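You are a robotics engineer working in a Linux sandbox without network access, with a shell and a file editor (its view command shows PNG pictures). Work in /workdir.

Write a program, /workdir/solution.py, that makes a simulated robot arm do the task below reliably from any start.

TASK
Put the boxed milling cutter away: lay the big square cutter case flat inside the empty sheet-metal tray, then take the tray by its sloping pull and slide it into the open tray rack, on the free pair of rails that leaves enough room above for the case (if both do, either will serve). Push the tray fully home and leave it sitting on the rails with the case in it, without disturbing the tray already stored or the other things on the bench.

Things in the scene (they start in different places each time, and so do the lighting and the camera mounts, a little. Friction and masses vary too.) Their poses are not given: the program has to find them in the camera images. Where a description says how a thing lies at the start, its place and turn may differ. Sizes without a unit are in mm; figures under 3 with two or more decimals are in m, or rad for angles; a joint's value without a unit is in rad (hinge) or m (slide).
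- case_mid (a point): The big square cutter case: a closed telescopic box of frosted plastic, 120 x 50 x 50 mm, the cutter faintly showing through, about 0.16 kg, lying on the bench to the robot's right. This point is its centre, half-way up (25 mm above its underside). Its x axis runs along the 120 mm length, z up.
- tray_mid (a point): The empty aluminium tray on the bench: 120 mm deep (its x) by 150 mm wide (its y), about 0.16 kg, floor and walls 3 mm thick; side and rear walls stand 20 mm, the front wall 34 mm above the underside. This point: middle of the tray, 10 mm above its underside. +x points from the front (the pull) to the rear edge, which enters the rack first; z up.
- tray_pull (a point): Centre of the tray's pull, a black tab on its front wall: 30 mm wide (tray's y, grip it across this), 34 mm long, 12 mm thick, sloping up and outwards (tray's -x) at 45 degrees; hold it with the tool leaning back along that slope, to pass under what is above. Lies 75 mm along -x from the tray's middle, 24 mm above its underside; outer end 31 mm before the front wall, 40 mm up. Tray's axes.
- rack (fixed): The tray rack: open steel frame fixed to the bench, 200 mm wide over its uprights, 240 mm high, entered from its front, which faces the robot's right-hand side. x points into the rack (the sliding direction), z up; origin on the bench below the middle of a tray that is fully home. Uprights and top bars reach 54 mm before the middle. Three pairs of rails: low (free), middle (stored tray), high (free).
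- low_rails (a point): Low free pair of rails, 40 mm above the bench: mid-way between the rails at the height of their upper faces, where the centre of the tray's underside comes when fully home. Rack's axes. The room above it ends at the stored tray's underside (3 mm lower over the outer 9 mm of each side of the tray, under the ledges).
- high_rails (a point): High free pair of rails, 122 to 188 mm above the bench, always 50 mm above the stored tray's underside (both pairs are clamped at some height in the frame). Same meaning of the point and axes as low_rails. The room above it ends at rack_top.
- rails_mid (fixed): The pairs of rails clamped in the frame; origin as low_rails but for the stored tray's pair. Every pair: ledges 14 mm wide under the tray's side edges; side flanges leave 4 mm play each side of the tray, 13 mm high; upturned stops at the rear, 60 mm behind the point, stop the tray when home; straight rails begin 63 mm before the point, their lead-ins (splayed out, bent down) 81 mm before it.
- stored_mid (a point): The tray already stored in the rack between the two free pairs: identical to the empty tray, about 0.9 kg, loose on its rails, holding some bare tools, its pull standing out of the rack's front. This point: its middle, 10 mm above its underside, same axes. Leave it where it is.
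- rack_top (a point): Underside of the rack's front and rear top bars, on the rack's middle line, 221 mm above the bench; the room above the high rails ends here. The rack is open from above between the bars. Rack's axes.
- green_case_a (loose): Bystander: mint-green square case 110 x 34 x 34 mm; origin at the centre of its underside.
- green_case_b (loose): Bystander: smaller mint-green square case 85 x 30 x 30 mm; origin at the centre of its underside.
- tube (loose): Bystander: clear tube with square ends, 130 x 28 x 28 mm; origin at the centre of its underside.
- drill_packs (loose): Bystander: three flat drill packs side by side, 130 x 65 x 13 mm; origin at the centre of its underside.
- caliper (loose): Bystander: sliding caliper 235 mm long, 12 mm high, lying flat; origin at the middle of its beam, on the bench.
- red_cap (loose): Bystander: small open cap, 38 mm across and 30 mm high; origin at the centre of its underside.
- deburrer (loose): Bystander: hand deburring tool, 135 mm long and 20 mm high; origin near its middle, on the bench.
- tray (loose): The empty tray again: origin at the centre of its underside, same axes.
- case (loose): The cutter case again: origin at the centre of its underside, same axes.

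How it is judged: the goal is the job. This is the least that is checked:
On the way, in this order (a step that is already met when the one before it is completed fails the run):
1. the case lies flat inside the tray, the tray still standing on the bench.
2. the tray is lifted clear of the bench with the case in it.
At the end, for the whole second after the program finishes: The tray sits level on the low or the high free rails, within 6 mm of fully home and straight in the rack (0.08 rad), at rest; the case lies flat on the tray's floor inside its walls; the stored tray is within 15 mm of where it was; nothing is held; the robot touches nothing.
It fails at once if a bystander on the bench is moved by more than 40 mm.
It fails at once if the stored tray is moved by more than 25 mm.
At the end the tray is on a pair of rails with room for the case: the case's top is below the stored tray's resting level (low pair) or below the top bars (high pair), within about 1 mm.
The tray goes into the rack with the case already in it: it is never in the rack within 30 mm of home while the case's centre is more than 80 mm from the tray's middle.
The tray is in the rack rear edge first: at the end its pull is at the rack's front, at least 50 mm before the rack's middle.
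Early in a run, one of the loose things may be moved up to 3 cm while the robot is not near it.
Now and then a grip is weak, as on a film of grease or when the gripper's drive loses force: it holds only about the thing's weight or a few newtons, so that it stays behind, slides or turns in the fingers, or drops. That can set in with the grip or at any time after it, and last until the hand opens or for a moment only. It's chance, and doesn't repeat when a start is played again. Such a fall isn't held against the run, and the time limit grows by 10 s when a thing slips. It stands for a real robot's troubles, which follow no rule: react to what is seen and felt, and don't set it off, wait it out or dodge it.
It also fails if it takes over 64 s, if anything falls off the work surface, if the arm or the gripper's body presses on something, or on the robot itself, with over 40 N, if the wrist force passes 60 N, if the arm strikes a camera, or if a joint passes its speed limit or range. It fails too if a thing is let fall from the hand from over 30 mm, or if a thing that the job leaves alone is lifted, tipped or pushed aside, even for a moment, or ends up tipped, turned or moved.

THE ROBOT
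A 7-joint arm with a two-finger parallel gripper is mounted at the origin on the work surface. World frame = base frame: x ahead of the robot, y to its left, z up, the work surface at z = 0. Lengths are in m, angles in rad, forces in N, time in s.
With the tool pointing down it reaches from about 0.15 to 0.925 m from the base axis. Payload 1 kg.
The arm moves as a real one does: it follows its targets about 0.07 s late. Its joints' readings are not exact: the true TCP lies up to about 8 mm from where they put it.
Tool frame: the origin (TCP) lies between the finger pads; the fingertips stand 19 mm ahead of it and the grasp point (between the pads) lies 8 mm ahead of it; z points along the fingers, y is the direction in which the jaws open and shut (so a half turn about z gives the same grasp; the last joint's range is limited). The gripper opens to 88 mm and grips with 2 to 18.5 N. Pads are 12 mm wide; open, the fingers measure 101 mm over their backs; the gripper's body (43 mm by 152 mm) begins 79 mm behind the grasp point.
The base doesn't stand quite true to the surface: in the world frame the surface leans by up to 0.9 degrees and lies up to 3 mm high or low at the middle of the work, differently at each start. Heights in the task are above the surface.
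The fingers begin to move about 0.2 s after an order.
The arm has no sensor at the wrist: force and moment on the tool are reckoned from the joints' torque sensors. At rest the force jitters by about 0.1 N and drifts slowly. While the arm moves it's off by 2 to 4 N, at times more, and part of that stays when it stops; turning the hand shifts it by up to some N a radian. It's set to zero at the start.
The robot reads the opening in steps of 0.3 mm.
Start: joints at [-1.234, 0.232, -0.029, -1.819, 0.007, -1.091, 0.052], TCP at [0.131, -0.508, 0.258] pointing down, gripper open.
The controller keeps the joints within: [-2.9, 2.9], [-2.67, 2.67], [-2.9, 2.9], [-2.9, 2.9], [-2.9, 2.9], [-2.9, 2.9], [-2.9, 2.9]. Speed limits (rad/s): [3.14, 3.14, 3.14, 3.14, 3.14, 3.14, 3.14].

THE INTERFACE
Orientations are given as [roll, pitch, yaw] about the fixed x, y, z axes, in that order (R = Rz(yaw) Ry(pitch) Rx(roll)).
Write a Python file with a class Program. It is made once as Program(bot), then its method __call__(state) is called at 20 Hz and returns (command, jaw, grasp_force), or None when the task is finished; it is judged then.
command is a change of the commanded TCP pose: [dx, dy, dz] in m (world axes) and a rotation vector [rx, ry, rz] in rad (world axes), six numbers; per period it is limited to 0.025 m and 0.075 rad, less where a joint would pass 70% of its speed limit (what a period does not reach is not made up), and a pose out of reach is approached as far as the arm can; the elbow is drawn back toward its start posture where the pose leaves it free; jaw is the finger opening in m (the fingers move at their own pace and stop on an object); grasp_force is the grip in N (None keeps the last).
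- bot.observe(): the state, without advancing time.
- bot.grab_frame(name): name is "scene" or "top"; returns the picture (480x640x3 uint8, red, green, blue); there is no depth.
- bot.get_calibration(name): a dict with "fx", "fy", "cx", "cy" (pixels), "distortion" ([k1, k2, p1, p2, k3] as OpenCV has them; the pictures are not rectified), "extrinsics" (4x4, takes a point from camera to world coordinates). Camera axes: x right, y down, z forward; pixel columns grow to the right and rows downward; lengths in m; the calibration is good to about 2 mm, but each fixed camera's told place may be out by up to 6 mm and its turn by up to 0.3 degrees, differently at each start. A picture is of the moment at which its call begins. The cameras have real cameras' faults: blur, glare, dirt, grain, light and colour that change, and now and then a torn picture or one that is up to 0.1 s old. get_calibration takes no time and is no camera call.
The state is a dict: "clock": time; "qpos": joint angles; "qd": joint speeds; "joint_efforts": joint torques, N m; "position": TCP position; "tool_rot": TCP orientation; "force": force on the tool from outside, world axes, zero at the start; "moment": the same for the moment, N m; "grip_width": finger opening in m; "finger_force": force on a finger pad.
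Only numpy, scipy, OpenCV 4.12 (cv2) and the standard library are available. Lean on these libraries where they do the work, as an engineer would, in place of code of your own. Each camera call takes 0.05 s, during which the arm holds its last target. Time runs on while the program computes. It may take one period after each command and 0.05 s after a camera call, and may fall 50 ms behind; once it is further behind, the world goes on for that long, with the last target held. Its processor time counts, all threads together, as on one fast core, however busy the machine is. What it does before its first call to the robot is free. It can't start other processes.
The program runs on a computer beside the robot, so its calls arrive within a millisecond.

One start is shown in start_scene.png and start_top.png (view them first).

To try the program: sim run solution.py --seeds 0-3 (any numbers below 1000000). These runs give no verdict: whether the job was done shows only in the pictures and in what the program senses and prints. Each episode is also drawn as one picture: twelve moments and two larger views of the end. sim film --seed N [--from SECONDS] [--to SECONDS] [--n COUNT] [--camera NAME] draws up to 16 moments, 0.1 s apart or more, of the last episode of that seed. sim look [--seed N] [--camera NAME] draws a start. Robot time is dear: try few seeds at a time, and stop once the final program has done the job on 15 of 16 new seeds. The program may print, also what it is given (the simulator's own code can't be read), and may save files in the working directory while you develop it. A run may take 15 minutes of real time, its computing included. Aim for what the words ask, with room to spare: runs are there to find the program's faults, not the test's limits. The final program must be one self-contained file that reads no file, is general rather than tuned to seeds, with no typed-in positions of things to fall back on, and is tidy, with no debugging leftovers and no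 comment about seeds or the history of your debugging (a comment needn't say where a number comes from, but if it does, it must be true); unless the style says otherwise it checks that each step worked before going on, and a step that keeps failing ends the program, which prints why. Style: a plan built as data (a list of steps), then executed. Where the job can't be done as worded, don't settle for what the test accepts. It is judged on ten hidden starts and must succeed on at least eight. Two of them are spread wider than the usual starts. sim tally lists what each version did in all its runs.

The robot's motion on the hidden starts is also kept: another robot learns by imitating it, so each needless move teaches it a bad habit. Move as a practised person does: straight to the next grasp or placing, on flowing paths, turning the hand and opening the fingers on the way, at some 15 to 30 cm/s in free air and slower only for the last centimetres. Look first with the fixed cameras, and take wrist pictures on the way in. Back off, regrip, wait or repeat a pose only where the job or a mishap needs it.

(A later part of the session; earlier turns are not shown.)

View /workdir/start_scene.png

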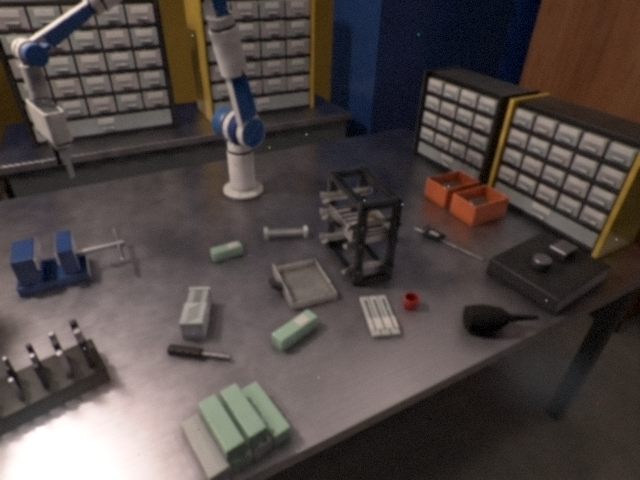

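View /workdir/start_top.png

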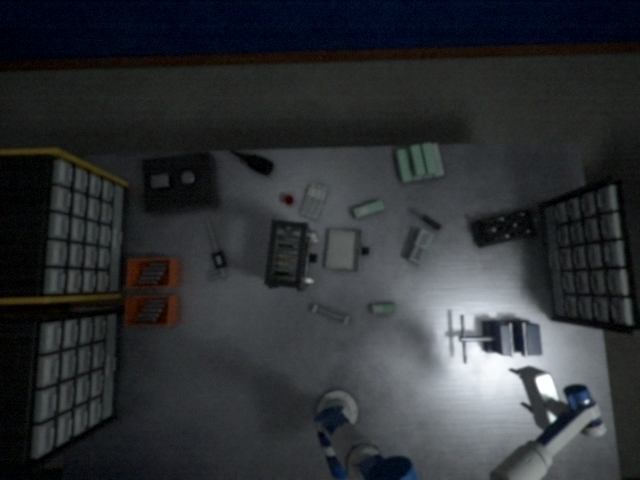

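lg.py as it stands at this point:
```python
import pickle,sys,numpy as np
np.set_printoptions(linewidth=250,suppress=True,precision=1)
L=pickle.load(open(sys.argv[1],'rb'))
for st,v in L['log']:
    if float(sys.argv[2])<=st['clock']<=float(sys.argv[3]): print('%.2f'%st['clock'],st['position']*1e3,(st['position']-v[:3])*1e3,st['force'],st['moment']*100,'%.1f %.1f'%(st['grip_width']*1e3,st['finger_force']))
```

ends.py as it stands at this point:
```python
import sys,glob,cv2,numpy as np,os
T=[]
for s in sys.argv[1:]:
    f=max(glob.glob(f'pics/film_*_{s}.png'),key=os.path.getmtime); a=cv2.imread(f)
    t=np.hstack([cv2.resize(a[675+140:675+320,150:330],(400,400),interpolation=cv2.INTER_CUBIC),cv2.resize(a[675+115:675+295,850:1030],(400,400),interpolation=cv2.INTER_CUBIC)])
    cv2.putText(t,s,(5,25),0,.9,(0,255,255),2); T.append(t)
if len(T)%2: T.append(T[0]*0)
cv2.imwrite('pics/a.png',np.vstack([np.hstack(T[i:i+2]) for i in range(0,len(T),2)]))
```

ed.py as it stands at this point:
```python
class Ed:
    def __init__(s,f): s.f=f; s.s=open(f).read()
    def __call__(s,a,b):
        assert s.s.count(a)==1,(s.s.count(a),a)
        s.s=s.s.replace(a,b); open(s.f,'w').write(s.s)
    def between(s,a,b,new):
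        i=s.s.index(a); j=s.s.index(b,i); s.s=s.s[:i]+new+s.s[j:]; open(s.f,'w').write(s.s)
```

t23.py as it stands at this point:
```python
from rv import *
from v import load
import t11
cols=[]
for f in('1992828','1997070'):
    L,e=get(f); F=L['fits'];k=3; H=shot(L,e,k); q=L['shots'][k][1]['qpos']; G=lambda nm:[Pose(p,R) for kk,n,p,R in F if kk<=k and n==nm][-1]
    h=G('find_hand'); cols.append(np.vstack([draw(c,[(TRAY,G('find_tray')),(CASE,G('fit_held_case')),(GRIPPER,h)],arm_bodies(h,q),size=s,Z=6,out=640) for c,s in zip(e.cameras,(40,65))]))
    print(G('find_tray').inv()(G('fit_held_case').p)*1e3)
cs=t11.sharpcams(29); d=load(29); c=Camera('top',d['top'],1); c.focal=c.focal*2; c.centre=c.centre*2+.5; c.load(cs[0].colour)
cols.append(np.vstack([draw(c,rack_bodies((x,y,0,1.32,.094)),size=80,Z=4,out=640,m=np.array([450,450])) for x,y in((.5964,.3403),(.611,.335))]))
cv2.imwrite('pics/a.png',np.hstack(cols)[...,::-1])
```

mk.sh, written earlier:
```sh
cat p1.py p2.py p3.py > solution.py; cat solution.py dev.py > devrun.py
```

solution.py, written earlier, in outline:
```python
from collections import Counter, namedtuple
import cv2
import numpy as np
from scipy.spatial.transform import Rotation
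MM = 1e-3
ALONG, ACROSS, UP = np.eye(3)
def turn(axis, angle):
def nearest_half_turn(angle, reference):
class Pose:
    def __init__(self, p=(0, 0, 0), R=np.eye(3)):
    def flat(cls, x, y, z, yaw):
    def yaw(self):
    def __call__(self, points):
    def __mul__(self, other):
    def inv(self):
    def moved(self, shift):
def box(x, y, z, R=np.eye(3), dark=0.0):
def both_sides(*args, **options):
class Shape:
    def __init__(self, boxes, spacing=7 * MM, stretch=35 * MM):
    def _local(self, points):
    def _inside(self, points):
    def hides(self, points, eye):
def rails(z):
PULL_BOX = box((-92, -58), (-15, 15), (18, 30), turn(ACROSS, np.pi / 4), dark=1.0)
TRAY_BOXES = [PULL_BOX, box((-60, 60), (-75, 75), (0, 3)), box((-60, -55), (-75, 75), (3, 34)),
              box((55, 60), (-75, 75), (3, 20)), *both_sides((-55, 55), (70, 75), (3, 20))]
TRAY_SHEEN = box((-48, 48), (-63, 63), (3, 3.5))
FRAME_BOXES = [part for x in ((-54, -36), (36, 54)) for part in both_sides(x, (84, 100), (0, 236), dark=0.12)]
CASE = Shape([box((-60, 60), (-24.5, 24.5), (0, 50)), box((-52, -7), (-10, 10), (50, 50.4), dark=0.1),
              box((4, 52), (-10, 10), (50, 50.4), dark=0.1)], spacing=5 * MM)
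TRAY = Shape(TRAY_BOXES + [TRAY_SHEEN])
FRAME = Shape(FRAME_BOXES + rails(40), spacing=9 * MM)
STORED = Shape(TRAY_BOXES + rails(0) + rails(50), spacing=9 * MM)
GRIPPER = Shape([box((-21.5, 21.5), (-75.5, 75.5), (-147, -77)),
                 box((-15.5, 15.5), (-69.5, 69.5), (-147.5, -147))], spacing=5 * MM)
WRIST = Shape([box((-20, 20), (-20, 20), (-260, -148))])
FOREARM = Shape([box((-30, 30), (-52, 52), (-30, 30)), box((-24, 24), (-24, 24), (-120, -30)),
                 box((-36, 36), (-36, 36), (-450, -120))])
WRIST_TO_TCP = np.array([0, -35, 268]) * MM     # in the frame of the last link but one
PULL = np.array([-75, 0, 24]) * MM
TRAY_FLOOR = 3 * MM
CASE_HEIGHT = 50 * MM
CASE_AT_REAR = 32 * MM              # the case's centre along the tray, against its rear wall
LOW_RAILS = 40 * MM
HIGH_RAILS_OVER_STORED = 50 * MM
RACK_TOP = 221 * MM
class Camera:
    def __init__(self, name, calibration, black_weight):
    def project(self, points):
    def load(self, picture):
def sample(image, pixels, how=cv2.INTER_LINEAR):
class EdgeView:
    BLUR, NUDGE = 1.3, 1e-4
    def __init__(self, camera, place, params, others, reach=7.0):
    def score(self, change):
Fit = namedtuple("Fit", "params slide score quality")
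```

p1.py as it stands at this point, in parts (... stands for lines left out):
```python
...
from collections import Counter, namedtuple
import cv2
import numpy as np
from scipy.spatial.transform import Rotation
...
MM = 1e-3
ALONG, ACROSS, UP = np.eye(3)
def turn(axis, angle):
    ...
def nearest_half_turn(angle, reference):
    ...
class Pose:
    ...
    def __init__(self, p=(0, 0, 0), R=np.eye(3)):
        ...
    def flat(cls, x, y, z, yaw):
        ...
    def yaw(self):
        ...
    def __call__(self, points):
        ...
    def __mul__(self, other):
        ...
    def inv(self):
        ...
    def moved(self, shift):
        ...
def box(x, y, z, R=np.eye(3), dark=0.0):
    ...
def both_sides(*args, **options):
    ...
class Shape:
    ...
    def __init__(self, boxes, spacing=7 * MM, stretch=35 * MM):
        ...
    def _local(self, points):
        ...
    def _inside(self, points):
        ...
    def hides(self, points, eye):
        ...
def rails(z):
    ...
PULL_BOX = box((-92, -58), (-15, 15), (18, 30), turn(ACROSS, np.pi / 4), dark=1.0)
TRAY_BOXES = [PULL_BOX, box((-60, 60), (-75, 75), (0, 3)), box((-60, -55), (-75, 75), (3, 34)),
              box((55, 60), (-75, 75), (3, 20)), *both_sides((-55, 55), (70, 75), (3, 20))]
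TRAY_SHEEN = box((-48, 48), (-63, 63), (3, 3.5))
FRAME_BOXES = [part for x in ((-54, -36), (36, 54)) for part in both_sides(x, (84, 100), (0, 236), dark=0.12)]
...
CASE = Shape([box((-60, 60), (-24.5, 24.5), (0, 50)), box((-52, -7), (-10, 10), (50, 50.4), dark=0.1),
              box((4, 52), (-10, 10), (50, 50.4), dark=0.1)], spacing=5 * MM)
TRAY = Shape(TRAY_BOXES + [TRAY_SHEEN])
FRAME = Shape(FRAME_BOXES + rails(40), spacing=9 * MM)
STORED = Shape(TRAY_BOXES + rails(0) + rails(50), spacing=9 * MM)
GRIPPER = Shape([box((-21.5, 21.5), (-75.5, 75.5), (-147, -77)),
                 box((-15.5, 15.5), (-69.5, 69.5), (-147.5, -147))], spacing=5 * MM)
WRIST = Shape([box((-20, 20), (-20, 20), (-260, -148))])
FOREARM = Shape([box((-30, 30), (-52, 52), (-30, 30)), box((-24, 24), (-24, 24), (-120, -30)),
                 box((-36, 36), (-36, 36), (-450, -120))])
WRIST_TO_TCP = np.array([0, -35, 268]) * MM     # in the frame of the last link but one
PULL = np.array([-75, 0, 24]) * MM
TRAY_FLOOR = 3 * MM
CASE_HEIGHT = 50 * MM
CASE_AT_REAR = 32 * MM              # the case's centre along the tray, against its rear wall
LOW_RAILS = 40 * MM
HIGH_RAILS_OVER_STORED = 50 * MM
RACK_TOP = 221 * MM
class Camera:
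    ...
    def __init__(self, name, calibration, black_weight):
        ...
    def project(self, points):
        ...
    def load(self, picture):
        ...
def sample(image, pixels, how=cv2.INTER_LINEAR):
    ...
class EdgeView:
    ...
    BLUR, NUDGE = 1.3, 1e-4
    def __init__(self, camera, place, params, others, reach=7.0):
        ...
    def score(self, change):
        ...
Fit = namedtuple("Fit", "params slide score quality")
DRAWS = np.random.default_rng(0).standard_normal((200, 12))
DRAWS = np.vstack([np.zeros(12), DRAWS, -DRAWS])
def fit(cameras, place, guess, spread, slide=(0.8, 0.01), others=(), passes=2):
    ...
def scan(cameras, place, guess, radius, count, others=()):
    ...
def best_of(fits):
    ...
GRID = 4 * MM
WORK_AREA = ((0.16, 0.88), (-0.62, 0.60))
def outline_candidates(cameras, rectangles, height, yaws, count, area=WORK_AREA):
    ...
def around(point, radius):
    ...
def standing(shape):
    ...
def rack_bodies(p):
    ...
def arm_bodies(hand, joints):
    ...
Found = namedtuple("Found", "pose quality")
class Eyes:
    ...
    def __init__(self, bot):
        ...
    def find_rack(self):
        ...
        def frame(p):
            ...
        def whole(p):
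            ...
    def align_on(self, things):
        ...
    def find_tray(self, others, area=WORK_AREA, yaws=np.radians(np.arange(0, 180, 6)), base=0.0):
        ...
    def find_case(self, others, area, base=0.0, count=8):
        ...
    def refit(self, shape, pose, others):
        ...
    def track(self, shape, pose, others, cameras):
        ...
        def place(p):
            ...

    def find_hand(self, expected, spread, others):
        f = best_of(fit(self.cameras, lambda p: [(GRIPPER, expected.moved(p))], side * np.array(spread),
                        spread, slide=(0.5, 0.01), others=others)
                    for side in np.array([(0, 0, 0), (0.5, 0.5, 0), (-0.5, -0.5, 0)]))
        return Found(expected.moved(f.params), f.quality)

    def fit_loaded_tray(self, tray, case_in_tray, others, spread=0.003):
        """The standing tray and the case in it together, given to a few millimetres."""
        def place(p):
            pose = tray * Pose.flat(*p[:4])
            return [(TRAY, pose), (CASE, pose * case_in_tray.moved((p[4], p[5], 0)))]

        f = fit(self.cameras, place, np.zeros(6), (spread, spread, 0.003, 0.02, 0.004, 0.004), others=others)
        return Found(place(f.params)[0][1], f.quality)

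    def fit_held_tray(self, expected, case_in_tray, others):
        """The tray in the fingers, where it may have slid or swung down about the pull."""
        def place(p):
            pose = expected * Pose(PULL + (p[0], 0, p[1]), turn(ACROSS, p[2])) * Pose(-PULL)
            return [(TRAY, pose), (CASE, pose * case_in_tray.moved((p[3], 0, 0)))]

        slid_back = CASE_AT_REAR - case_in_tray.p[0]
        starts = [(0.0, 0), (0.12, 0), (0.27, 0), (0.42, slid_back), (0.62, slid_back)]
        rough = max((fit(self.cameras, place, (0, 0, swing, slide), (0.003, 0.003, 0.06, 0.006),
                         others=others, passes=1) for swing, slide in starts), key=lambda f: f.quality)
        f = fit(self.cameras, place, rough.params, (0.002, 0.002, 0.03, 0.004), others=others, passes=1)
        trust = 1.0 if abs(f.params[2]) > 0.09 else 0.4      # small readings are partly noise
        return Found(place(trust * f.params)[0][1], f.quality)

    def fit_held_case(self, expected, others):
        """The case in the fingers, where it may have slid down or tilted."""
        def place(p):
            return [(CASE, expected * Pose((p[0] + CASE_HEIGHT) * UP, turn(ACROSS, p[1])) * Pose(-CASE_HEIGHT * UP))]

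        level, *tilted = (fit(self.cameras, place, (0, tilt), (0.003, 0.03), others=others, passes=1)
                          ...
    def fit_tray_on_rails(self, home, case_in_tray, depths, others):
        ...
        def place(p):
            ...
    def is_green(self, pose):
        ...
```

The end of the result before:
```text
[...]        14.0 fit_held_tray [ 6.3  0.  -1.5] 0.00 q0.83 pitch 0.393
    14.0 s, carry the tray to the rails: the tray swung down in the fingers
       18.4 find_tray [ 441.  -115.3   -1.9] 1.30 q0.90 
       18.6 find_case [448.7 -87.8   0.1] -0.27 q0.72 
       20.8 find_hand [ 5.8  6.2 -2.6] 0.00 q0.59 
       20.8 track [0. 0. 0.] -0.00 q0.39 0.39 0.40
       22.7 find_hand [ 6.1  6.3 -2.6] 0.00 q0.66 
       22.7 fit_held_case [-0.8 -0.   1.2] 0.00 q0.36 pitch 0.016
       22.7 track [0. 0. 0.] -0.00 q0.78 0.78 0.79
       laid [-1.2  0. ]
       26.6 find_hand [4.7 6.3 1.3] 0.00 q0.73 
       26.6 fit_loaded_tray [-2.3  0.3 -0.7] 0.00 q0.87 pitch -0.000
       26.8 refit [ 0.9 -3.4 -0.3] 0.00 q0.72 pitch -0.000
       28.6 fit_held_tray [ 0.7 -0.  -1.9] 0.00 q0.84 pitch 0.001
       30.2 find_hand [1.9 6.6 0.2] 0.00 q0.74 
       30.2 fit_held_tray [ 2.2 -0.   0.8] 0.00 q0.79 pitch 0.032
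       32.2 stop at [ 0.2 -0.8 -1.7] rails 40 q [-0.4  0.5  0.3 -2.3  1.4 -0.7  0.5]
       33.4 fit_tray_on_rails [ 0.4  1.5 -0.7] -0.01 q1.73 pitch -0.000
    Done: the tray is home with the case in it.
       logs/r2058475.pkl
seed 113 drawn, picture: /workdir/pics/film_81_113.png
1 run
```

```bash
cd /workdir && python3 lg.py logs/r2046223.pkl 15.3 16.3; echo; python3 lg.py logs/r2054061.pkl 23.6 24.5; echo;  python3 lg.py logs/r2054061.pkl 26.8 32.2 | awk 'NR%2';  python3 lg.py logs/r2058475.pkl 7.2 8; python3 ends.py 110 112 113
```

View /workdir/pics/film_80_112.png

```text
15.32 [522.7 -97.   28.5] [-0.9 -0.5  0.3] [-2.6 -0.8 -0.1] [ -9.9 -20.6 -22.7] 48.1 0.5
15.37 [523.2 -95.8  27.8] [-0.6  0.3 -0. ] [-2.6 -0.9 -0.4] [ -5.8 -26.7 -20.5] 48.1 0.4
15.42 [523.5 -95.3  27.7] [-0.2  0.8 -0.1] [-2.7 -1.  -0.3] [ -2.3 -26.8 -19.6] 48.1 0.4
15.47 [523.5 -95.2  27.6] [-0.2  0.9 -0.2] [-2.6 -1.  -0.2] [ -5.7 -24.8 -17.9] 48.1 0.4
15.52 [523.5 -95.3  27.4] [-0.3  0.8 -0.3] [-2.2 -0.6 -0.9] [-12.7 -20.9 -22.1] 44.0 0.2
15.57 [523.3 -95.3  27.3] [-0.4  0.8 -0.4] [-2.3 -0.5 -0.9] [-12.6 -21.1 -19.9] 36.5 0.2
15.62 [523.5 -95.3  27.3] [-0.3  0.7 -0.5] [-2.4 -0.1 -1.4] [-11.5 -37.6 -23.4] 30.0 18.5
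15.67 [523.4 -95.3  27.3] [-0.3  0.8 -0.5] [-1.9 -0.4 -1.4] [-14.2 -41.5 -28.4] 30.0 18.5
15.72 [523.3 -95.4  27.4] [-0.4  0.7 -1. ] [-1.6  0.  -3.3] [-35.8 -33.2 -29.1] 30.0 18.5
15.77 [522.9 -95.5  28.2] [-0.8  0.6 -1.9] [-2.   0.4 -4.6] [-40.8 -35.  -35.7] 30.0 18.5
15.82 [522.7 -95.5  30.4] [-1.1  0.5 -2.3] [-2.   0.1 -3. ] [-27.6 -40.2 -39.3] 30.0 14.4
15.87 [522.8 -95.6  33.6] [-1.   0.5 -2.4] [-2.3  0.9 -2.1] [ -7.6 -35.6 -32.7] 30.0 6.2
15.92 [523.2 -95.8  34.9] [-0.6  0.2  0.1] [-2.6  1.8 -1.8] [-12.  -33.3 -43.4] 30.0 5.7
15.97 [523.5 -96.   34.1] [-0.3  0.1  2.1] [-2.7  1.8 -1.1] [ -3.9 -33.  -40.9] 30.0 5.6
16.02 [523.6 -96.   31.8] [-0.1  0.1  2.7] [-3.   1.8 -0.8] [-13.4 -27.4 -50.1] 30.0 5.6
16.07 [523.6 -96.   29.7] [-0.1  0.1  1.9] [-2.   1.4 -0.9] [-18.1 -25.  -43.7] 30.0 5.6
16.12 [523.6 -95.9  28.7] [-0.2  0.1  0.9] [-1.6  1.7 -0.7] [-19.1 -23.4 -42. ] 30.0 5.6
16.17 [523.6 -95.9  28.4] [-0.2  0.1  0.6] [-1.8  1.8 -0.4] [-18.2 -20.  -44.1] 30.0 5.6
16.22 [523.6 -96.   28.3] [-0.2  0.1  0.5] [-1.6  1.8 -0.3] [-19.8 -20.5 -42.4] 30.0 5.6
16.27 [523.6 -96.   28.2] [-0.2  0.1  0.5] [-1.6  1.9 -0.3] [-18.7 -20.9 -42.3] 30.0 5.6

23.63 [ 598.1 -129.    25. ] [-0.4  0.6 -0.1] [ 1.5 -1.2  2.7] [ 11.1  36.  -20.9] 48.1 0.4
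23.68 [ 598.1 -129.1   24.9] [-0.3  0.6 -0.2] [ 1.6 -1.1  2.4] [  7.2  34.6 -20.5] 48.1 0.3
23.73 [ 598.  -129.1   24.8] [-0.4  0.5 -0.4] [ 1.7 -0.7  1.8] [  4.1  36.5 -21.9] 44.0 0.2
23.78 [ 597.9 -129.1   24.7] [-0.5  0.5 -0.5] [ 1.9 -0.8  1.8] [  3.3  37.7 -27.4] 36.5 0.2
23.83 [ 598.2 -129.2   24.7] [-0.3  0.4 -0.5] [ 1.7 -0.4  1.1] [ -1.9  27.2 -24.9] 30.0 18.4
23.88 [ 598.1 -129.2   24.7] [-0.3  0.4 -0.5] [ 2.6 -0.5  0.9] [ -3.3  18.6 -36.5] 30.0 18.4
23.93 [ 598.  -129.2   24.7] [-0.5  0.4 -1.1] [ 2.7 -0.5 -0.1] [-16.5  21.4 -36.2] 30.0 18.4
23.98 [ 597.7 -129.3   25.3] [-0.8  0.3 -2.2] [ 2.4 -0.8 -1.4] [-32.9  22.5 -28.8] 30.0 18.4
24.03 [ 597.4 -129.3   27.5] [-1.1  0.4 -2.6] [ 1.6 -0.7  0.1] [-20.3  25.6 -20.5] 30.0 8.2
24.08 [ 597.5 -129.6   30.4] [-1.   0.  -3.1] [ 2.7  1.1 -1.7] [-57.7  38.6 -45.3] 29.7 18.6
24.13 [ 597.6 -130.1   31.4] [-0.9 -0.5 -0.9] [ 1.9  0.7 -2. ] [-68.3  35.7 -35.4] 29.7 18.7
24.18 [ 597.7 -130.4   30.5] [-0.8 -0.8  1. ] [ 2.2  0.3 -0.8] [-44.7  44.7 -35.9] 29.7 18.6
24.23 [ 597.9 -130.1   29.2] [-0.6 -0.5  2.6] [ 1.6 -0.7  9.1] [ 75.4  39.9 -33.1] 29.7 18.6
24.28 [ 598.3 -129.6   29.2] [-0.2  0.   4. ] [ 0.5 -1.1 13.5] [126.1  48.7 -18.4] 29.7 18.6
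24.33 [ 598.6 -129.4   29.2] [0.2 0.2 4. ] [ 0.  -0.6 12.9] [127.7  60.6 -10.1] 29.7 18.6
24.38 [ 598.9 -129.4   29.2] [0.4 0.3 4. ] [-0.2 -0.3 12.2] [125.2  67.2  -2.1] 29.7 18.6
24.43 [ 599.  -129.3   29.2] [0.6 0.3 4. ] [ 0.  -0.1 11.7] [121.9  68.8  -6.8] 29.7 18.6
24.48 [ 599.1 -129.3   29.2] [0.6 0.3 4. ] [-0.1 -0.1 12. ] [122.5  70.   -5.2] 29.7 18.6

26.81 [ 597.  -128.4   27.8] [-0.5 -1.5  0.3] [ 1.9 -3.1  2.5] [ 14.3  33.1 -13.6] 48.1 0.5
26.91 [ 597.7 -126.2   25.5] [-0.3 -1.1 -0.2] [ 2.2 -2.3  1.4] [  3.5  28.6 -20.5] 48.1 0.3
27.01 [ 598.  -125.8   25.4] [ 0.  -0.6 -0.3] [ 1.7 -2.7  1.4] [ -2.9  31.  -15.8] 48.1 0.5
27.11 [ 597.8 -125.3   25.2] [-0.1 -0.1 -0.4] [ 1.4 -2.2  0.4] [ -9.   32.3 -12.3] 36.5 0.3
27.21 [ 598.1 -125.2   25.3] [ 0.1 -0.  -0.4] [ 2.8 -1.7 -1.2] [-24.9  19.1 -30.2] 30.0 18.5
27.31 [ 597.8 -125.2   25.9] [-0.2 -0.  -2.1] [ 2.7 -1.3 -2.4] [-46.4  21.3 -32.2] 30.0 18.5
27.41 [ 596.9 -125.6   30.6] [-1.1 -0.4 -3.4] [ 2.7 -0.2 -4. ] [-85.6  39.9 -38.3] 30.0 18.5
27.51 [ 596.8 -125.9   39.2] [-1.2 -0.7 -3.1] [ 1.9  0.7 -4. ] [-93.3  28.  -34.9] 30.0 18.5
27.61 [ 596.8 -125.7   49.4] [-1.2 -0.5 -2.6] [ 0.6  0.3 -3.1] [-78.9  24.5 -10.8] 30.0 18.5
27.71 [ 596.9 -125.7   59.3] [-1.1 -0.5 -2. ] [ 0.6  0.1 -2.5] [-68.9  29.6 -10.3] 30.0 18.5
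27.81 [ 597.5 -126.    67.9] [-0.5 -0.9 -1.3] [ 1.   0.1 -2.2] [-66.7  32.6 -16.5] 30.0 18.5
27.91 [ 597.8 -126.2   73.8] [-0.2 -1.  -0.6] [ 0.7  0.9 -2.1] [-71.2  32.1 -17.9] 30.0 18.5
28.18 [ 597.8 -126.2   75.8] [-0.1 -1.   0.1] [ 0.7  0.5 -2.5] [-71.3  33.3 -14.1] 30.0 18.5
28.28 [ 596.4 -124.4   75.7] [ 3.1 -3.4  0.1] [ 1.1 -0.6 -1.8] [-64.7  26.8 -15.4] 30.0 18.5
28.38 [ 587.2 -116.7   75.4] [ 2.  -2.5 -0.1] [ 1.7  0.  -2.1] [-67.   41.7 -25.2] 30.0 18.5
28.48 [ 576.3 -107.1   75.3] [ 2.4 -2.7 -0.1] [ 2.7 -0.3 -2.2] [-65.6  44.3 -40.6] 30.0 18.5
28.58 [562.8 -95.4  75.2] [ 3.  -3.1  0.1] [ 2.5 -0.  -2.3] [-66.2  43.9 -38. ] 30.0 18.5
28.68 [546.8 -81.5  75. ] [ 3.4 -3.4  0.2] [ 2.  -0.1 -1.8] [-58.5  46.1 -30.6] 30.0 18.5
28.78 [528.8 -65.9  74.9] [ 3.7 -3.6  0.3] [ 2.   0.1 -2.9] [-76.1  39.4 -30.3] 30.0 18.5
28.88 [509.3 -49.   74.6] [ 4.  -3.7  0.4] [ 2.3  0.2 -2.7] [-71.6  45.9 -38.9] 30.0 18.5
28.98 [488.8 -31.2  74.4] [ 4.1 -3.8  0.5] [ 3.8 -1.4 -2.2] [-51.4  59.9 -50.7] 30.0 18.5
29.08 [467.7 -13.3  74.2] [ 4.2 -4.1  0.5] [ 3.6  1.3 -1.8] [-62.8  64.2 -62.3] 30.0 18.5
29.18 [446.7   4.3  73.9] [ 4.2 -4.7  0.6] [ 3.2  1.6 -3.3] [-87.9  54.2 -59.2] 30.0 18.5
29.28 [426.   22.1  73.6] [ 4.2 -4.7  0.6] [ 3.7  1.3 -3.2] [-81.6  60.9 -66.4] 30.0 18.5
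29.38 [406.2  39.2  73.3] [ 4.1 -4.6  0.6] [ 1.9  0.6 -1.7] [-55.2  58.7 -34.1] 30.0 18.5
29.48 [387.8  55.8  73.1] [ 3.9 -3.8  0.7] [ 0.8  0.1 -1.5] [-47.7  53.2 -16.2] 30.0 18.5
29.58 [371.   70.9  73. ] [ 3.5 -2.7  0.9] [ 2.1  0.1 -0.9] [-33.2  64.7 -34.5] 30.0 18.5
29.68 [356.5  83.3  72.7] [ 3.  -2.4  0.8] [ 2.9  1.  -2. ] [-56.9  65.5 -49.6] 30.0 18.5
29.78 [344.8  93.   72.2] [ 2.4 -2.3  0.5] [ 2.6  1.1 -2.7] [-68.6  65.5 -48.4] 30.0 18.5
29.88 [336.2 100.3  72. ] [ 1.7 -1.7  0.4] [ 3.   0.7 -2.9] [-67.9  67.5 -52.5] 30.0 18.5
29.98 [331.4 104.4  71.9] [ 0.8 -1.1  0.4] [ 3.5  0.6 -2.6] [-61.4  70.1 -59.4] 30.0 18.5
30.28 [330.2 105.1  71.9] [ 0.1 -0.8  0.3] [ 3.   0.5 -2.9] [-76.1  66.2 -53.2] 30.0 18.5
30.38 [333.  108.2  70.7] [ 1.7 -0.1  3.9] [ 2.   1.1 -0.9] [-44.9  44.  -29.9] 30.0 18.5
30.48 [334.2 111.6  63. ] [ 0.6 -1.2  1.4] [ 0.7 -0.1 -1.8] [-55.9  58.3 -13.5] 30.0 18.5
30.58 [337.1 117.4  58.3] [-0.2 -2.1 -0.5] [ 1.2 -0.5 -2.1] [-56.3  65.  -21.9] 30.0 18.5
30.68 [342.1 125.8  57.9] [-0.2 -2.4 -0.9] [ 1.8  0.2 -2.5] [-70.8  58.2 -31. ] 30.0 18.5
30.78 [347.7 136.1  58.1] [-0.4 -2.2 -0.7] [ 2.1 -0.3 -1.4] [-47.5  69.8 -33.5] 30.0 18.5
30.88 [353.9 147.2  58.1] [-0.5 -2.2 -0.5] [ 2.9 -1.2  0.1] [-17.8  78.5 -40.5] 30.0 18.5
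30.98 [360.8 158.9  57.4] [-0.3 -2.3  0.6] [ 3.2 -0.7 -0.9] [-38.4  74.3 -48.2] 30.0 18.5
31.08 [367.6 171.   55.3] [-0.4 -2.4  0.6] [ 2.  -1.3  0.3] [-14.6  73.2 -27.5] 30.0 18.5
31.18 [374.3 183.2  53.8] [-0.6 -2.2  0.3] [ 1.9  0.7 -1.4] [-53.7  65.7 -31. ] 30.0 18.5
31.28 [381.1 195.2  53.8] [-0.5 -2.   0.3] [ 2.3  0.1 -1.2] [-47.3  68.7 -39.4] 30.0 18.5
31.38 [387.5 206.5  54. ] [-0.3 -1.8  0.5] [ 2.6  0.2 -1.7] [-55.1  66.3 -44.8] 30.0 18.5
31.48 [393.7 217.   54.6] [ 0.1 -1.3  1.1] [ 0.5 -0.7  1.7] [-19.5  10.  -22.7] 30.0 18.6
31.58 [399.4 226.3  55.2] [ 0.8 -0.8  2.1] [-0.4 -2.1  6.4] [ 21.5 -34.4 -32.3] 30.0 18.6
31.68 [404.5 234.3  56.1] [ 1.7 -0.3  3.2] [-1.4 -3.7 12.8] [ 87.2 -68.1 -31.2] 30.0 18.6
31.78 [408.7 240.9  57.2] [2.3 0.1 3.3] [-1.5 -5.  17.2] [121.9 -87.8 -40.8] 30.0 18.6
31.88 [411.3 245.3  58. ] [2.4 0.1 3. ] [-1.7 -4.9 15.4] [102.5 -74.4 -26.6] 30.0 18.6
31.98 [411.9 246.4  58.2] [3.3 1.8 3.2] [1.8 0.  6.8] [ 52.6 -44.5 -29.9] 30.0 18.6
32.08 [410.7 245.2  57. ] [2.6 1.3 2.1] [1.8 0.8 0.2] [-25.2  26.3 -29.9] 33.9 0.0
32.18 [409.1 244.3  55.8] [1.  0.4 0.9] [2.  0.9 0.3] [-25.5  29.9 -32.7] 45.7 0.0
7.23 [ 429.4 -149.7   85.5] [0.9 0.4 0.2] [-3.3  0.8 -0.7] [ -34.8   11.2 -108. ] 49.6 18.5
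7.28 [ 428.9 -149.6   81.3] [ 0.6  1.1 -0.2] [-3.3  1.7  0.1] [ -61.3   20.9 -111.4] 49.6 18.5
7.33 [ 428.4 -149.7   77.8] [ 0.3  1.5 -0.7] [-2.9  1.4 -0.4] [-48.3  16.5 -96.1] 49.6 18.5
7.38 [ 427.9 -150.2   75.2] [ 0.   1.7 -1.2] [-3.1  1.6 -1.8] [  -7.9    4.  -103.2] 49.6 18.5
7.43 [ 427.7 -151.1   73.1] [ 0.   1.6 -1.1] [-3.6  1.  -1.4] [ -15.5    6.4 -110.4] 49.6 18.5
7.48 [ 427.6 -152.    71.2] [ 0.1  1.3 -0.8] [-3.2  0.7 -0.4] [ -24.9    8.8 -109. ] 49.6 18.5
7.53 [ 427.5 -153.    69.3] [ 0.2  1.1 -0.5] [-2.2  1.4  1.2] [-36.   16.7 -87. ] 49.6 18.5
7.58 [ 427.6 -153.8   67.8] [0.5 0.8 0. ] [-3.8  3.2 18.5] [ -5.9  52.6 -82.3] 49.6 18.5
7.63 [ 428.4 -154.7   67.8] [1.4 0.3 1.7] [-5.9  3.3 21.9] [   5.1   73.7 -102. ] 49.6 18.5
7.68 [ 428.9 -155.3   67.8] [ 1.9 -0.3  1.7] [-5.   3.4 18.8] [  16.2   53.6 -102.9] 49.6 18.5
7.73 [ 428.9 -155.4   67.8] [ 1.9 -0.4  1.4] [-4.6  3.6 18. ] [  15.3   42.9 -104.2] 49.6 18.5
7.78 [ 428.9 -155.5   67.8] [ 1.9 -0.5  1.2] [-4.   3.3 16. ] [  10.4   37.  -103.8] 49.6 18.5
7.83 [ 428.2 -155.7   67. ] [ 1.3 -0.6  0.3] [-3.3  1.2  1.8] [ -48.8   17.  -110.3] 53.8 0.0
7.88 [ 427.1 -155.7   66.2] [ 0.1 -0.7 -0.6] [-3.3  1.4  1.7] [ -46.1   18.  -106.7] 57.9 0.0
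7.93 [ 426.5 -155.7   65.7] [-0.4 -0.7 -1. ] [-3.2  1.4  1.2] [ -39.6   14.  -103.6] 59.1 0.0
7.98 [ 426.1 -155.6   65.8] [-0.9 -0.6 -2. ] [-2.9  1.4  1. ] [ -35.3   10.3 -110.3] 59.7 0.0
```

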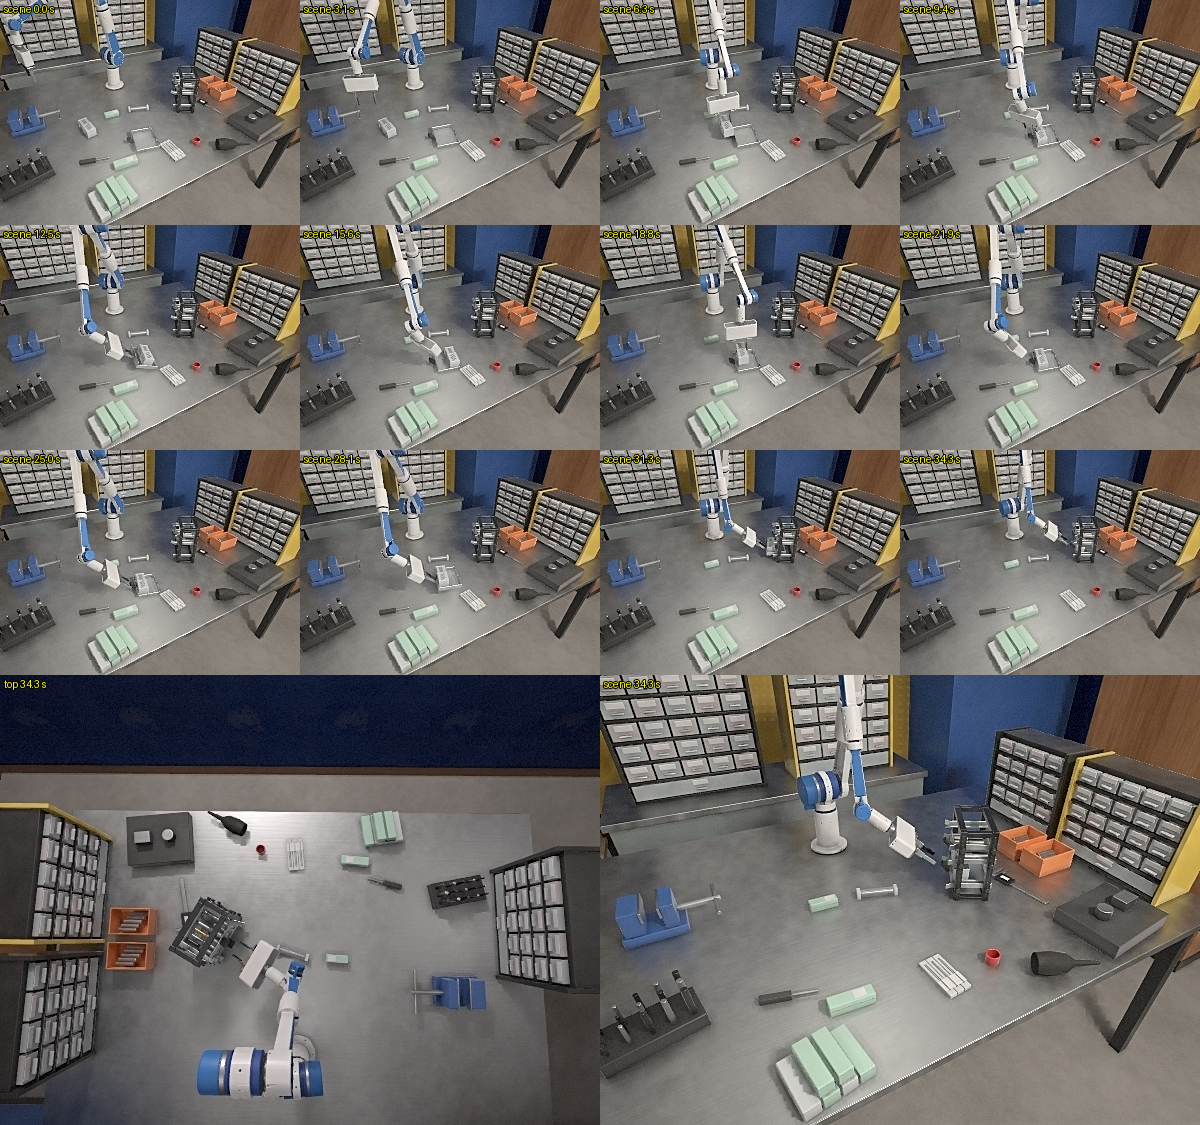

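```bash
cd /workdir && export OMP_NUM_THREADS=1 OPENBLAS_NUM_THREADS=1; cat rv.py; cat t22.py; ls logs; python3 - <<'E'
import pickle,glob,numpy as np
from solution import *
for f in sorted(glob.glob('logs/*.pkl')):
    L=pickle.load(open(f,'rb')); F=L['fits']
    r=[x for x in F if x[1]=='find_rack'][0]; t=[x for x in F if x[1]=='find_tray'][0]
    print(f,(Pose(r[2],r[3]).inv()(t[2])*1e3).round(), [x[0] for x in F if x[1]=='fit_held_tray'])
E
```

```text
from dbg import *
import pickle,sys
np.set_printoptions(linewidth=250,suppress=True,precision=1)
def get(f):
    L=pickle.load(open(f if '/' in f else f'logs/r{f}.pkl','rb')); e=Eyes.__new__(Eyes); e.cameras=[]
    for (fo,ce,ra,p,R),n,b in zip(L['cams'],('top','scene'),(14,4)):
        T=np.eye(4);T[:3,:3]=R;T[:3,3]=p
        e.cameras.append(Camera(n,dict(fx=fo[0],fy=fo[1],cx=ce[0],cy=ce[1],distortion=[ra[0],ra[1],0,0,ra[2]],extrinsics=T),b))
    e.top,e.scene=e.cameras
    return L,e
def shot(L,e,k):
    fr,st,off=L['shots'][k]
    for c,f in zip(e.cameras,fr): c.load(f)
    return Pose(st['position'],Rotation.from_euler('xyz',st['tool_rot']).as_matrix())
if __name__=='__main__':
  cols=[]
  for a in sys.argv[1:]:
    f,k,*nm=a.split(':'); L,e=get(f); k=int(k); shot(L,e,k); bodies=[]
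    for kk,n,p,R in L['fits']:
        if kk==k and(not nm or nm[0] in n): bodies.append((GRIPPER if 'hand' in n else FRAME if 'rack' in n else TRAY if 'tray' in n else CASE,Pose(p,R)))
    cols.append(np.vstack([draw(c,bodies,size=s,Z=6,out=640) for c,s in zip(e.cameras,(55,70))]))
  cv2.imwrite('pics/a.png',np.hstack(cols)[...,::-1])
from rv import *
import glob,time
for f in sorted(glob.glob('logs/r19*.pkl')):
    if '1994827' in f: continue
    L,e=get(f); F=L['fits']
    for k,sh,nm in((1,CASE,'find_case'),(3,TRAY,'find_tray')):
        if '1994605' in f and k==3: continue
        H=shot(L,e,k); off=L['shots'][k][2]; q=L['shots'][k][1]['qpos']
        old=[Pose(p,R) for kk,n,p,R in F if kk==k and n=='find_hand'][0]
        h=e.find_hand(H.moved(off),(.008,.008,.006),arm_bodies(H.moved(off),q)); o=[(GRIPPER,h.pose)]+arm_bodies(h.pose,q)
        if k==3: o+=[(CASE,Pose.flat(*(h.pose.p-.057*UP),h.pose.yaw))]
        P=[Pose(p,R) for kk,n,p,R in F if kk<k and n==nm][-1]; t=time.process_time(); cs=e.cameras if k==1 else e.cameras[1:]; r=e.track(sh,P,o,cs); t=time.process_time()-t
        out=[f[5:13],k,'hand',(h.pose.p-H.p)*1e3,(old.p-H.p)*1e3,'%.2f'%h.quality,(r.pose.p-P.p)[:2]*1e3,'%.2f %.2f t%.2f'%(*e.dbg,t)]
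        for d in((.025,0,0),(-.012,.022,0),(-.005,-.009,0)): out+=[(e.track(sh,r.pose.moved(d),o,cs).pose.p-r.pose.p)[:2]*1e3,'%.2f'%(e.dbg[1]/e.dbg[0])]
        print(*out)
e0.pkl
e1.pkl
e2.pkl
e3.pkl
e4.pkl
r1984870.pkl
r1984928.pkl
r1985015.pkl
r1985034.pkl
r1992381.pkl
r1992828.pkl
r1994605.pkl
r1994827.pkl
r1995240.pkl
r1995958.pkl
r1997070.pkl
r2036798.pkl
r2036882.pkl
r2036925.pkl
r2036971.pkl
r2046223.pkl
r2054061.pkl
r2058475.pkl
Traceback (most recent call last):
  File "<stdin>", line 4, in <module>
KeyError: 'fits'
```

```bash
cd /workdir && export OMP_NUM_THREADS=1 OPENBLAS_NUM_THREADS=1; python3 - <<'E'
import pickle,glob,numpy as np
from solution import *
for f in sorted(glob.glob('logs/r*.pkl')):
    L=pickle.load(open(f,'rb')); F=L['fits']
    r=[x for x in F if x[1]=='find_rack'][0]; t=[x for x in F if x[1]=='find_tray'][0]
    print(f,(Pose(r[2],r[3]).inv()(t[2])*1e3).round(), [x[0] for x in F if x[1]=='fit_held_tray'])
E
python3 - <<'E'
import pickle,os
L=pickle.load(open('/workdir/logs/r2054061.pkl','rb')); k=[x[0] for x in L['fits'] if x[1]=='fit_held_tray']
os.system(f'python3 rv.py 2054061:{k[-1]}:tray 2054061:{k[-1]}:hand')
E
```

View /workdir/pics/a.png

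```text
logs/r1984870.pkl [-176.   17.   -1.] [5, 6]
logs/r1984928.pkl [-293. -270.   -4.] [5, 6]
logs/r1985015.pkl [-304. -226.    0.] [5, 6]
logs/r1985034.pkl [-148.   17.    4.] [5, 6]
logs/r1992381.pkl [-300. -169.    2.] [5, 6]
logs/r1992828.pkl [-278.   17.   -5.] []
logs/r1994605.pkl [-184. -113.   -6.] []
logs/r1994827.pkl [-175.   -9.   -6.] [10, 11]
logs/r1995240.pkl [-480. -146.   -2.] [5, 6]
logs/r1995958.pkl [-349.  -86.   -7.] [7, 8]
logs/r1997070.pkl [-287. -214.   -2.] [5, 6]
logs/r2036798.pkl [-184. -113.   -5.] [5, 6]
logs/r2036882.pkl [-178. -129.   -0.] [5, 6]
logs/r2036925.pkl [-349.  -86.   -7.] [5, 6]
logs/r2036971.pkl [-278.   16.   -5.] [5, 6]
logs/r2046223.pkl [-149.  -90.   -1.] [10, 11]
logs/r2054061.pkl [-247. -360.   -1.] [5, 12, 13]
logs/r2058475.pkl [-359.  -52.   -3.] [5, 6, 11, 12]
```

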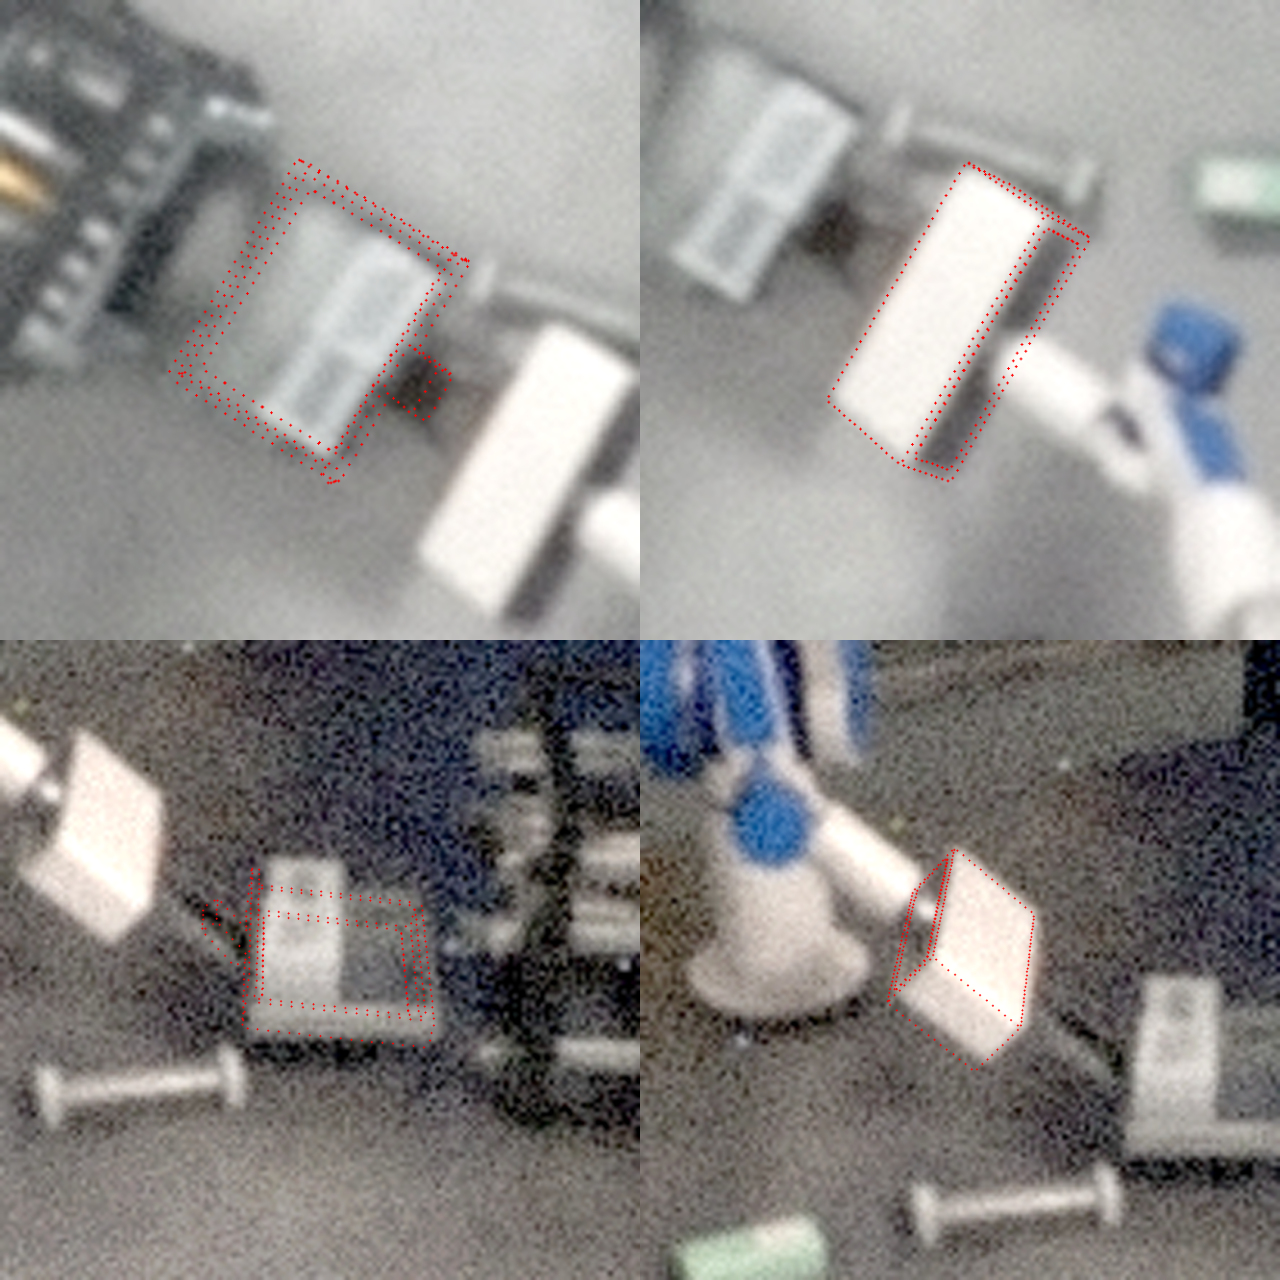

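```bash
cd /workdir && export OMP_NUM_THREADS=1 OPENBLAS_NUM_THREADS=1; cat > e2.py <<'E'
from ed import Ed
R=Ed('p1.py')
R("""            pose = expected * Pose(PULL + (p[0], 0, p[1]), turn(ACROSS, p[2])) * Pose(-PULL)
""","""            play = np.clip((p[0], 0, p[1]), -3 * MM, 3 * MM)
            pose = expected * Pose(PULL + play, turn(ACROSS, p[2])) * Pose(-PULL)
""")
R.between("        slid_back = CASE_AT_REAR","        trust = 1.0","""        slid_back = CASE_AT_REAR - case_in_tray.p[0]
        starts = [(0.0, 0), (0.12, 0), (0.27, 0), (0.42, slid_back), (0.62, slid_back)]
        firm, *swung = (fit(self.cameras, place, (0, 0, swing, slide), (0.001, 0.001, 0.05, 0.005),
                            others=others) for swing, slide in starts)
        f = max(swung, key=lambda f: f.quality)
        self.dbg = (firm.quality, f.quality)
        if f.quality < 1.1 * firm.quality:
            f = firm
""")
E
cp p1.py p1.bak; python3 e2.py; sh mk.sh; sed -n '/def fit_held_tray/,/def fit_held_case/p' p1.py
cat > t23.py <<'E'
from rv import *
import glob,time
grip=tool_pose(np.r_[PULL_GRIP,0,PULL_SLOPE]).inv()*Pose(PULL,turn(ACROSS,TRAY_SAG))*Pose(-PULL)
for f in sorted(glob.glob('logs/r*.pkl')):
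    L,e=get(f); F=L['fits']
    for i,(k,n,p,R) in enumerate(F):
        if n!='fit_held_tray': continue
        H=shot(L,e,k); H=H.moved(L['shots'][k][2]); q=L['shots'][k][1]['qpos']
        if F[i-1][1]=='find_hand': H=Pose(*F[i-1][2:])
        t=[Pose(*x[2:]) for x in F[:i] if x[1]=='fit_loaded_tray'][-1]; c=t.inv()*[Pose(*x[2:]) for x in F[:i] if x[1]=='refit'][-1]
        c=Pose.flat(*c.p[:2],.003,c.yaw); ex=H*grip; t0=time.process_time()
        r=e.fit_held_tray(ex,c,[(GRIPPER,H)]+arm_bodies(H,q)); t0=time.process_time()-t0
        o=ex.inv()*Pose(p,R); P=ex.inv()*r.pose
        print(f[5:13],k,'old',(o(PULL)-PULL)*1e3,'%.3f'%-o.R[2,0],'new',(P(PULL)-PULL)*1e3,'%.3f'%-P.R[2,0],'%.2f %.2f t%.2f'%(*e.dbg,t0))
E
python3 t23.py
```

```text
    def fit_held_tray(self, expected, case_in_tray, others):
        """The tray in the fingers, where it may have slid or swung down about the pull."""
        def place(p):
            play = np.clip((p[0], 0, p[1]), -3 * MM, 3 * MM)
            pose = expected * Pose(PULL + play, turn(ACROSS, p[2])) * Pose(-PULL)
            return [(TRAY, pose), (CASE, pose * case_in_tray.moved((p[3], 0, 0)))]

        slid_back = CASE_AT_REAR - case_in_tray.p[0]
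        starts = [(0.0, 0), (0.12, 0), (0.27, 0), (0.42, slid_back), (0.62, slid_back)]
        firm, *swung = (fit(self.cameras, place, (0, 0, swing, slide), (0.001, 0.001, 0.05, 0.005),
                            others=others) for swing, slide in starts)
        f = max(swung, key=lambda f: f.quality)
        self.dbg = (firm.quality, f.quality)
        if f.quality < 1.1 * firm.quality:
            f = firm
        trust = 1.0 if abs(f.params[2]) > 0.09 else 0.4      # small readings are partly noise
        return Found(place(trust * f.params)[0][1], f.quality)

    def fit_held_case(self, expected, others):
Traceback (most recent call last):
  File "/workdir/t23.py", line 3, in <module>
    grip=tool_pose(np.r_[PULL_GRIP,0,PULL_SLOPE]).inv()*Pose(PULL,turn(ACROSS,TRAY_SAG))*Pose(-PULL)
         ^^^^^^^^^
NameError: name 'tool_pose' is not defined
```

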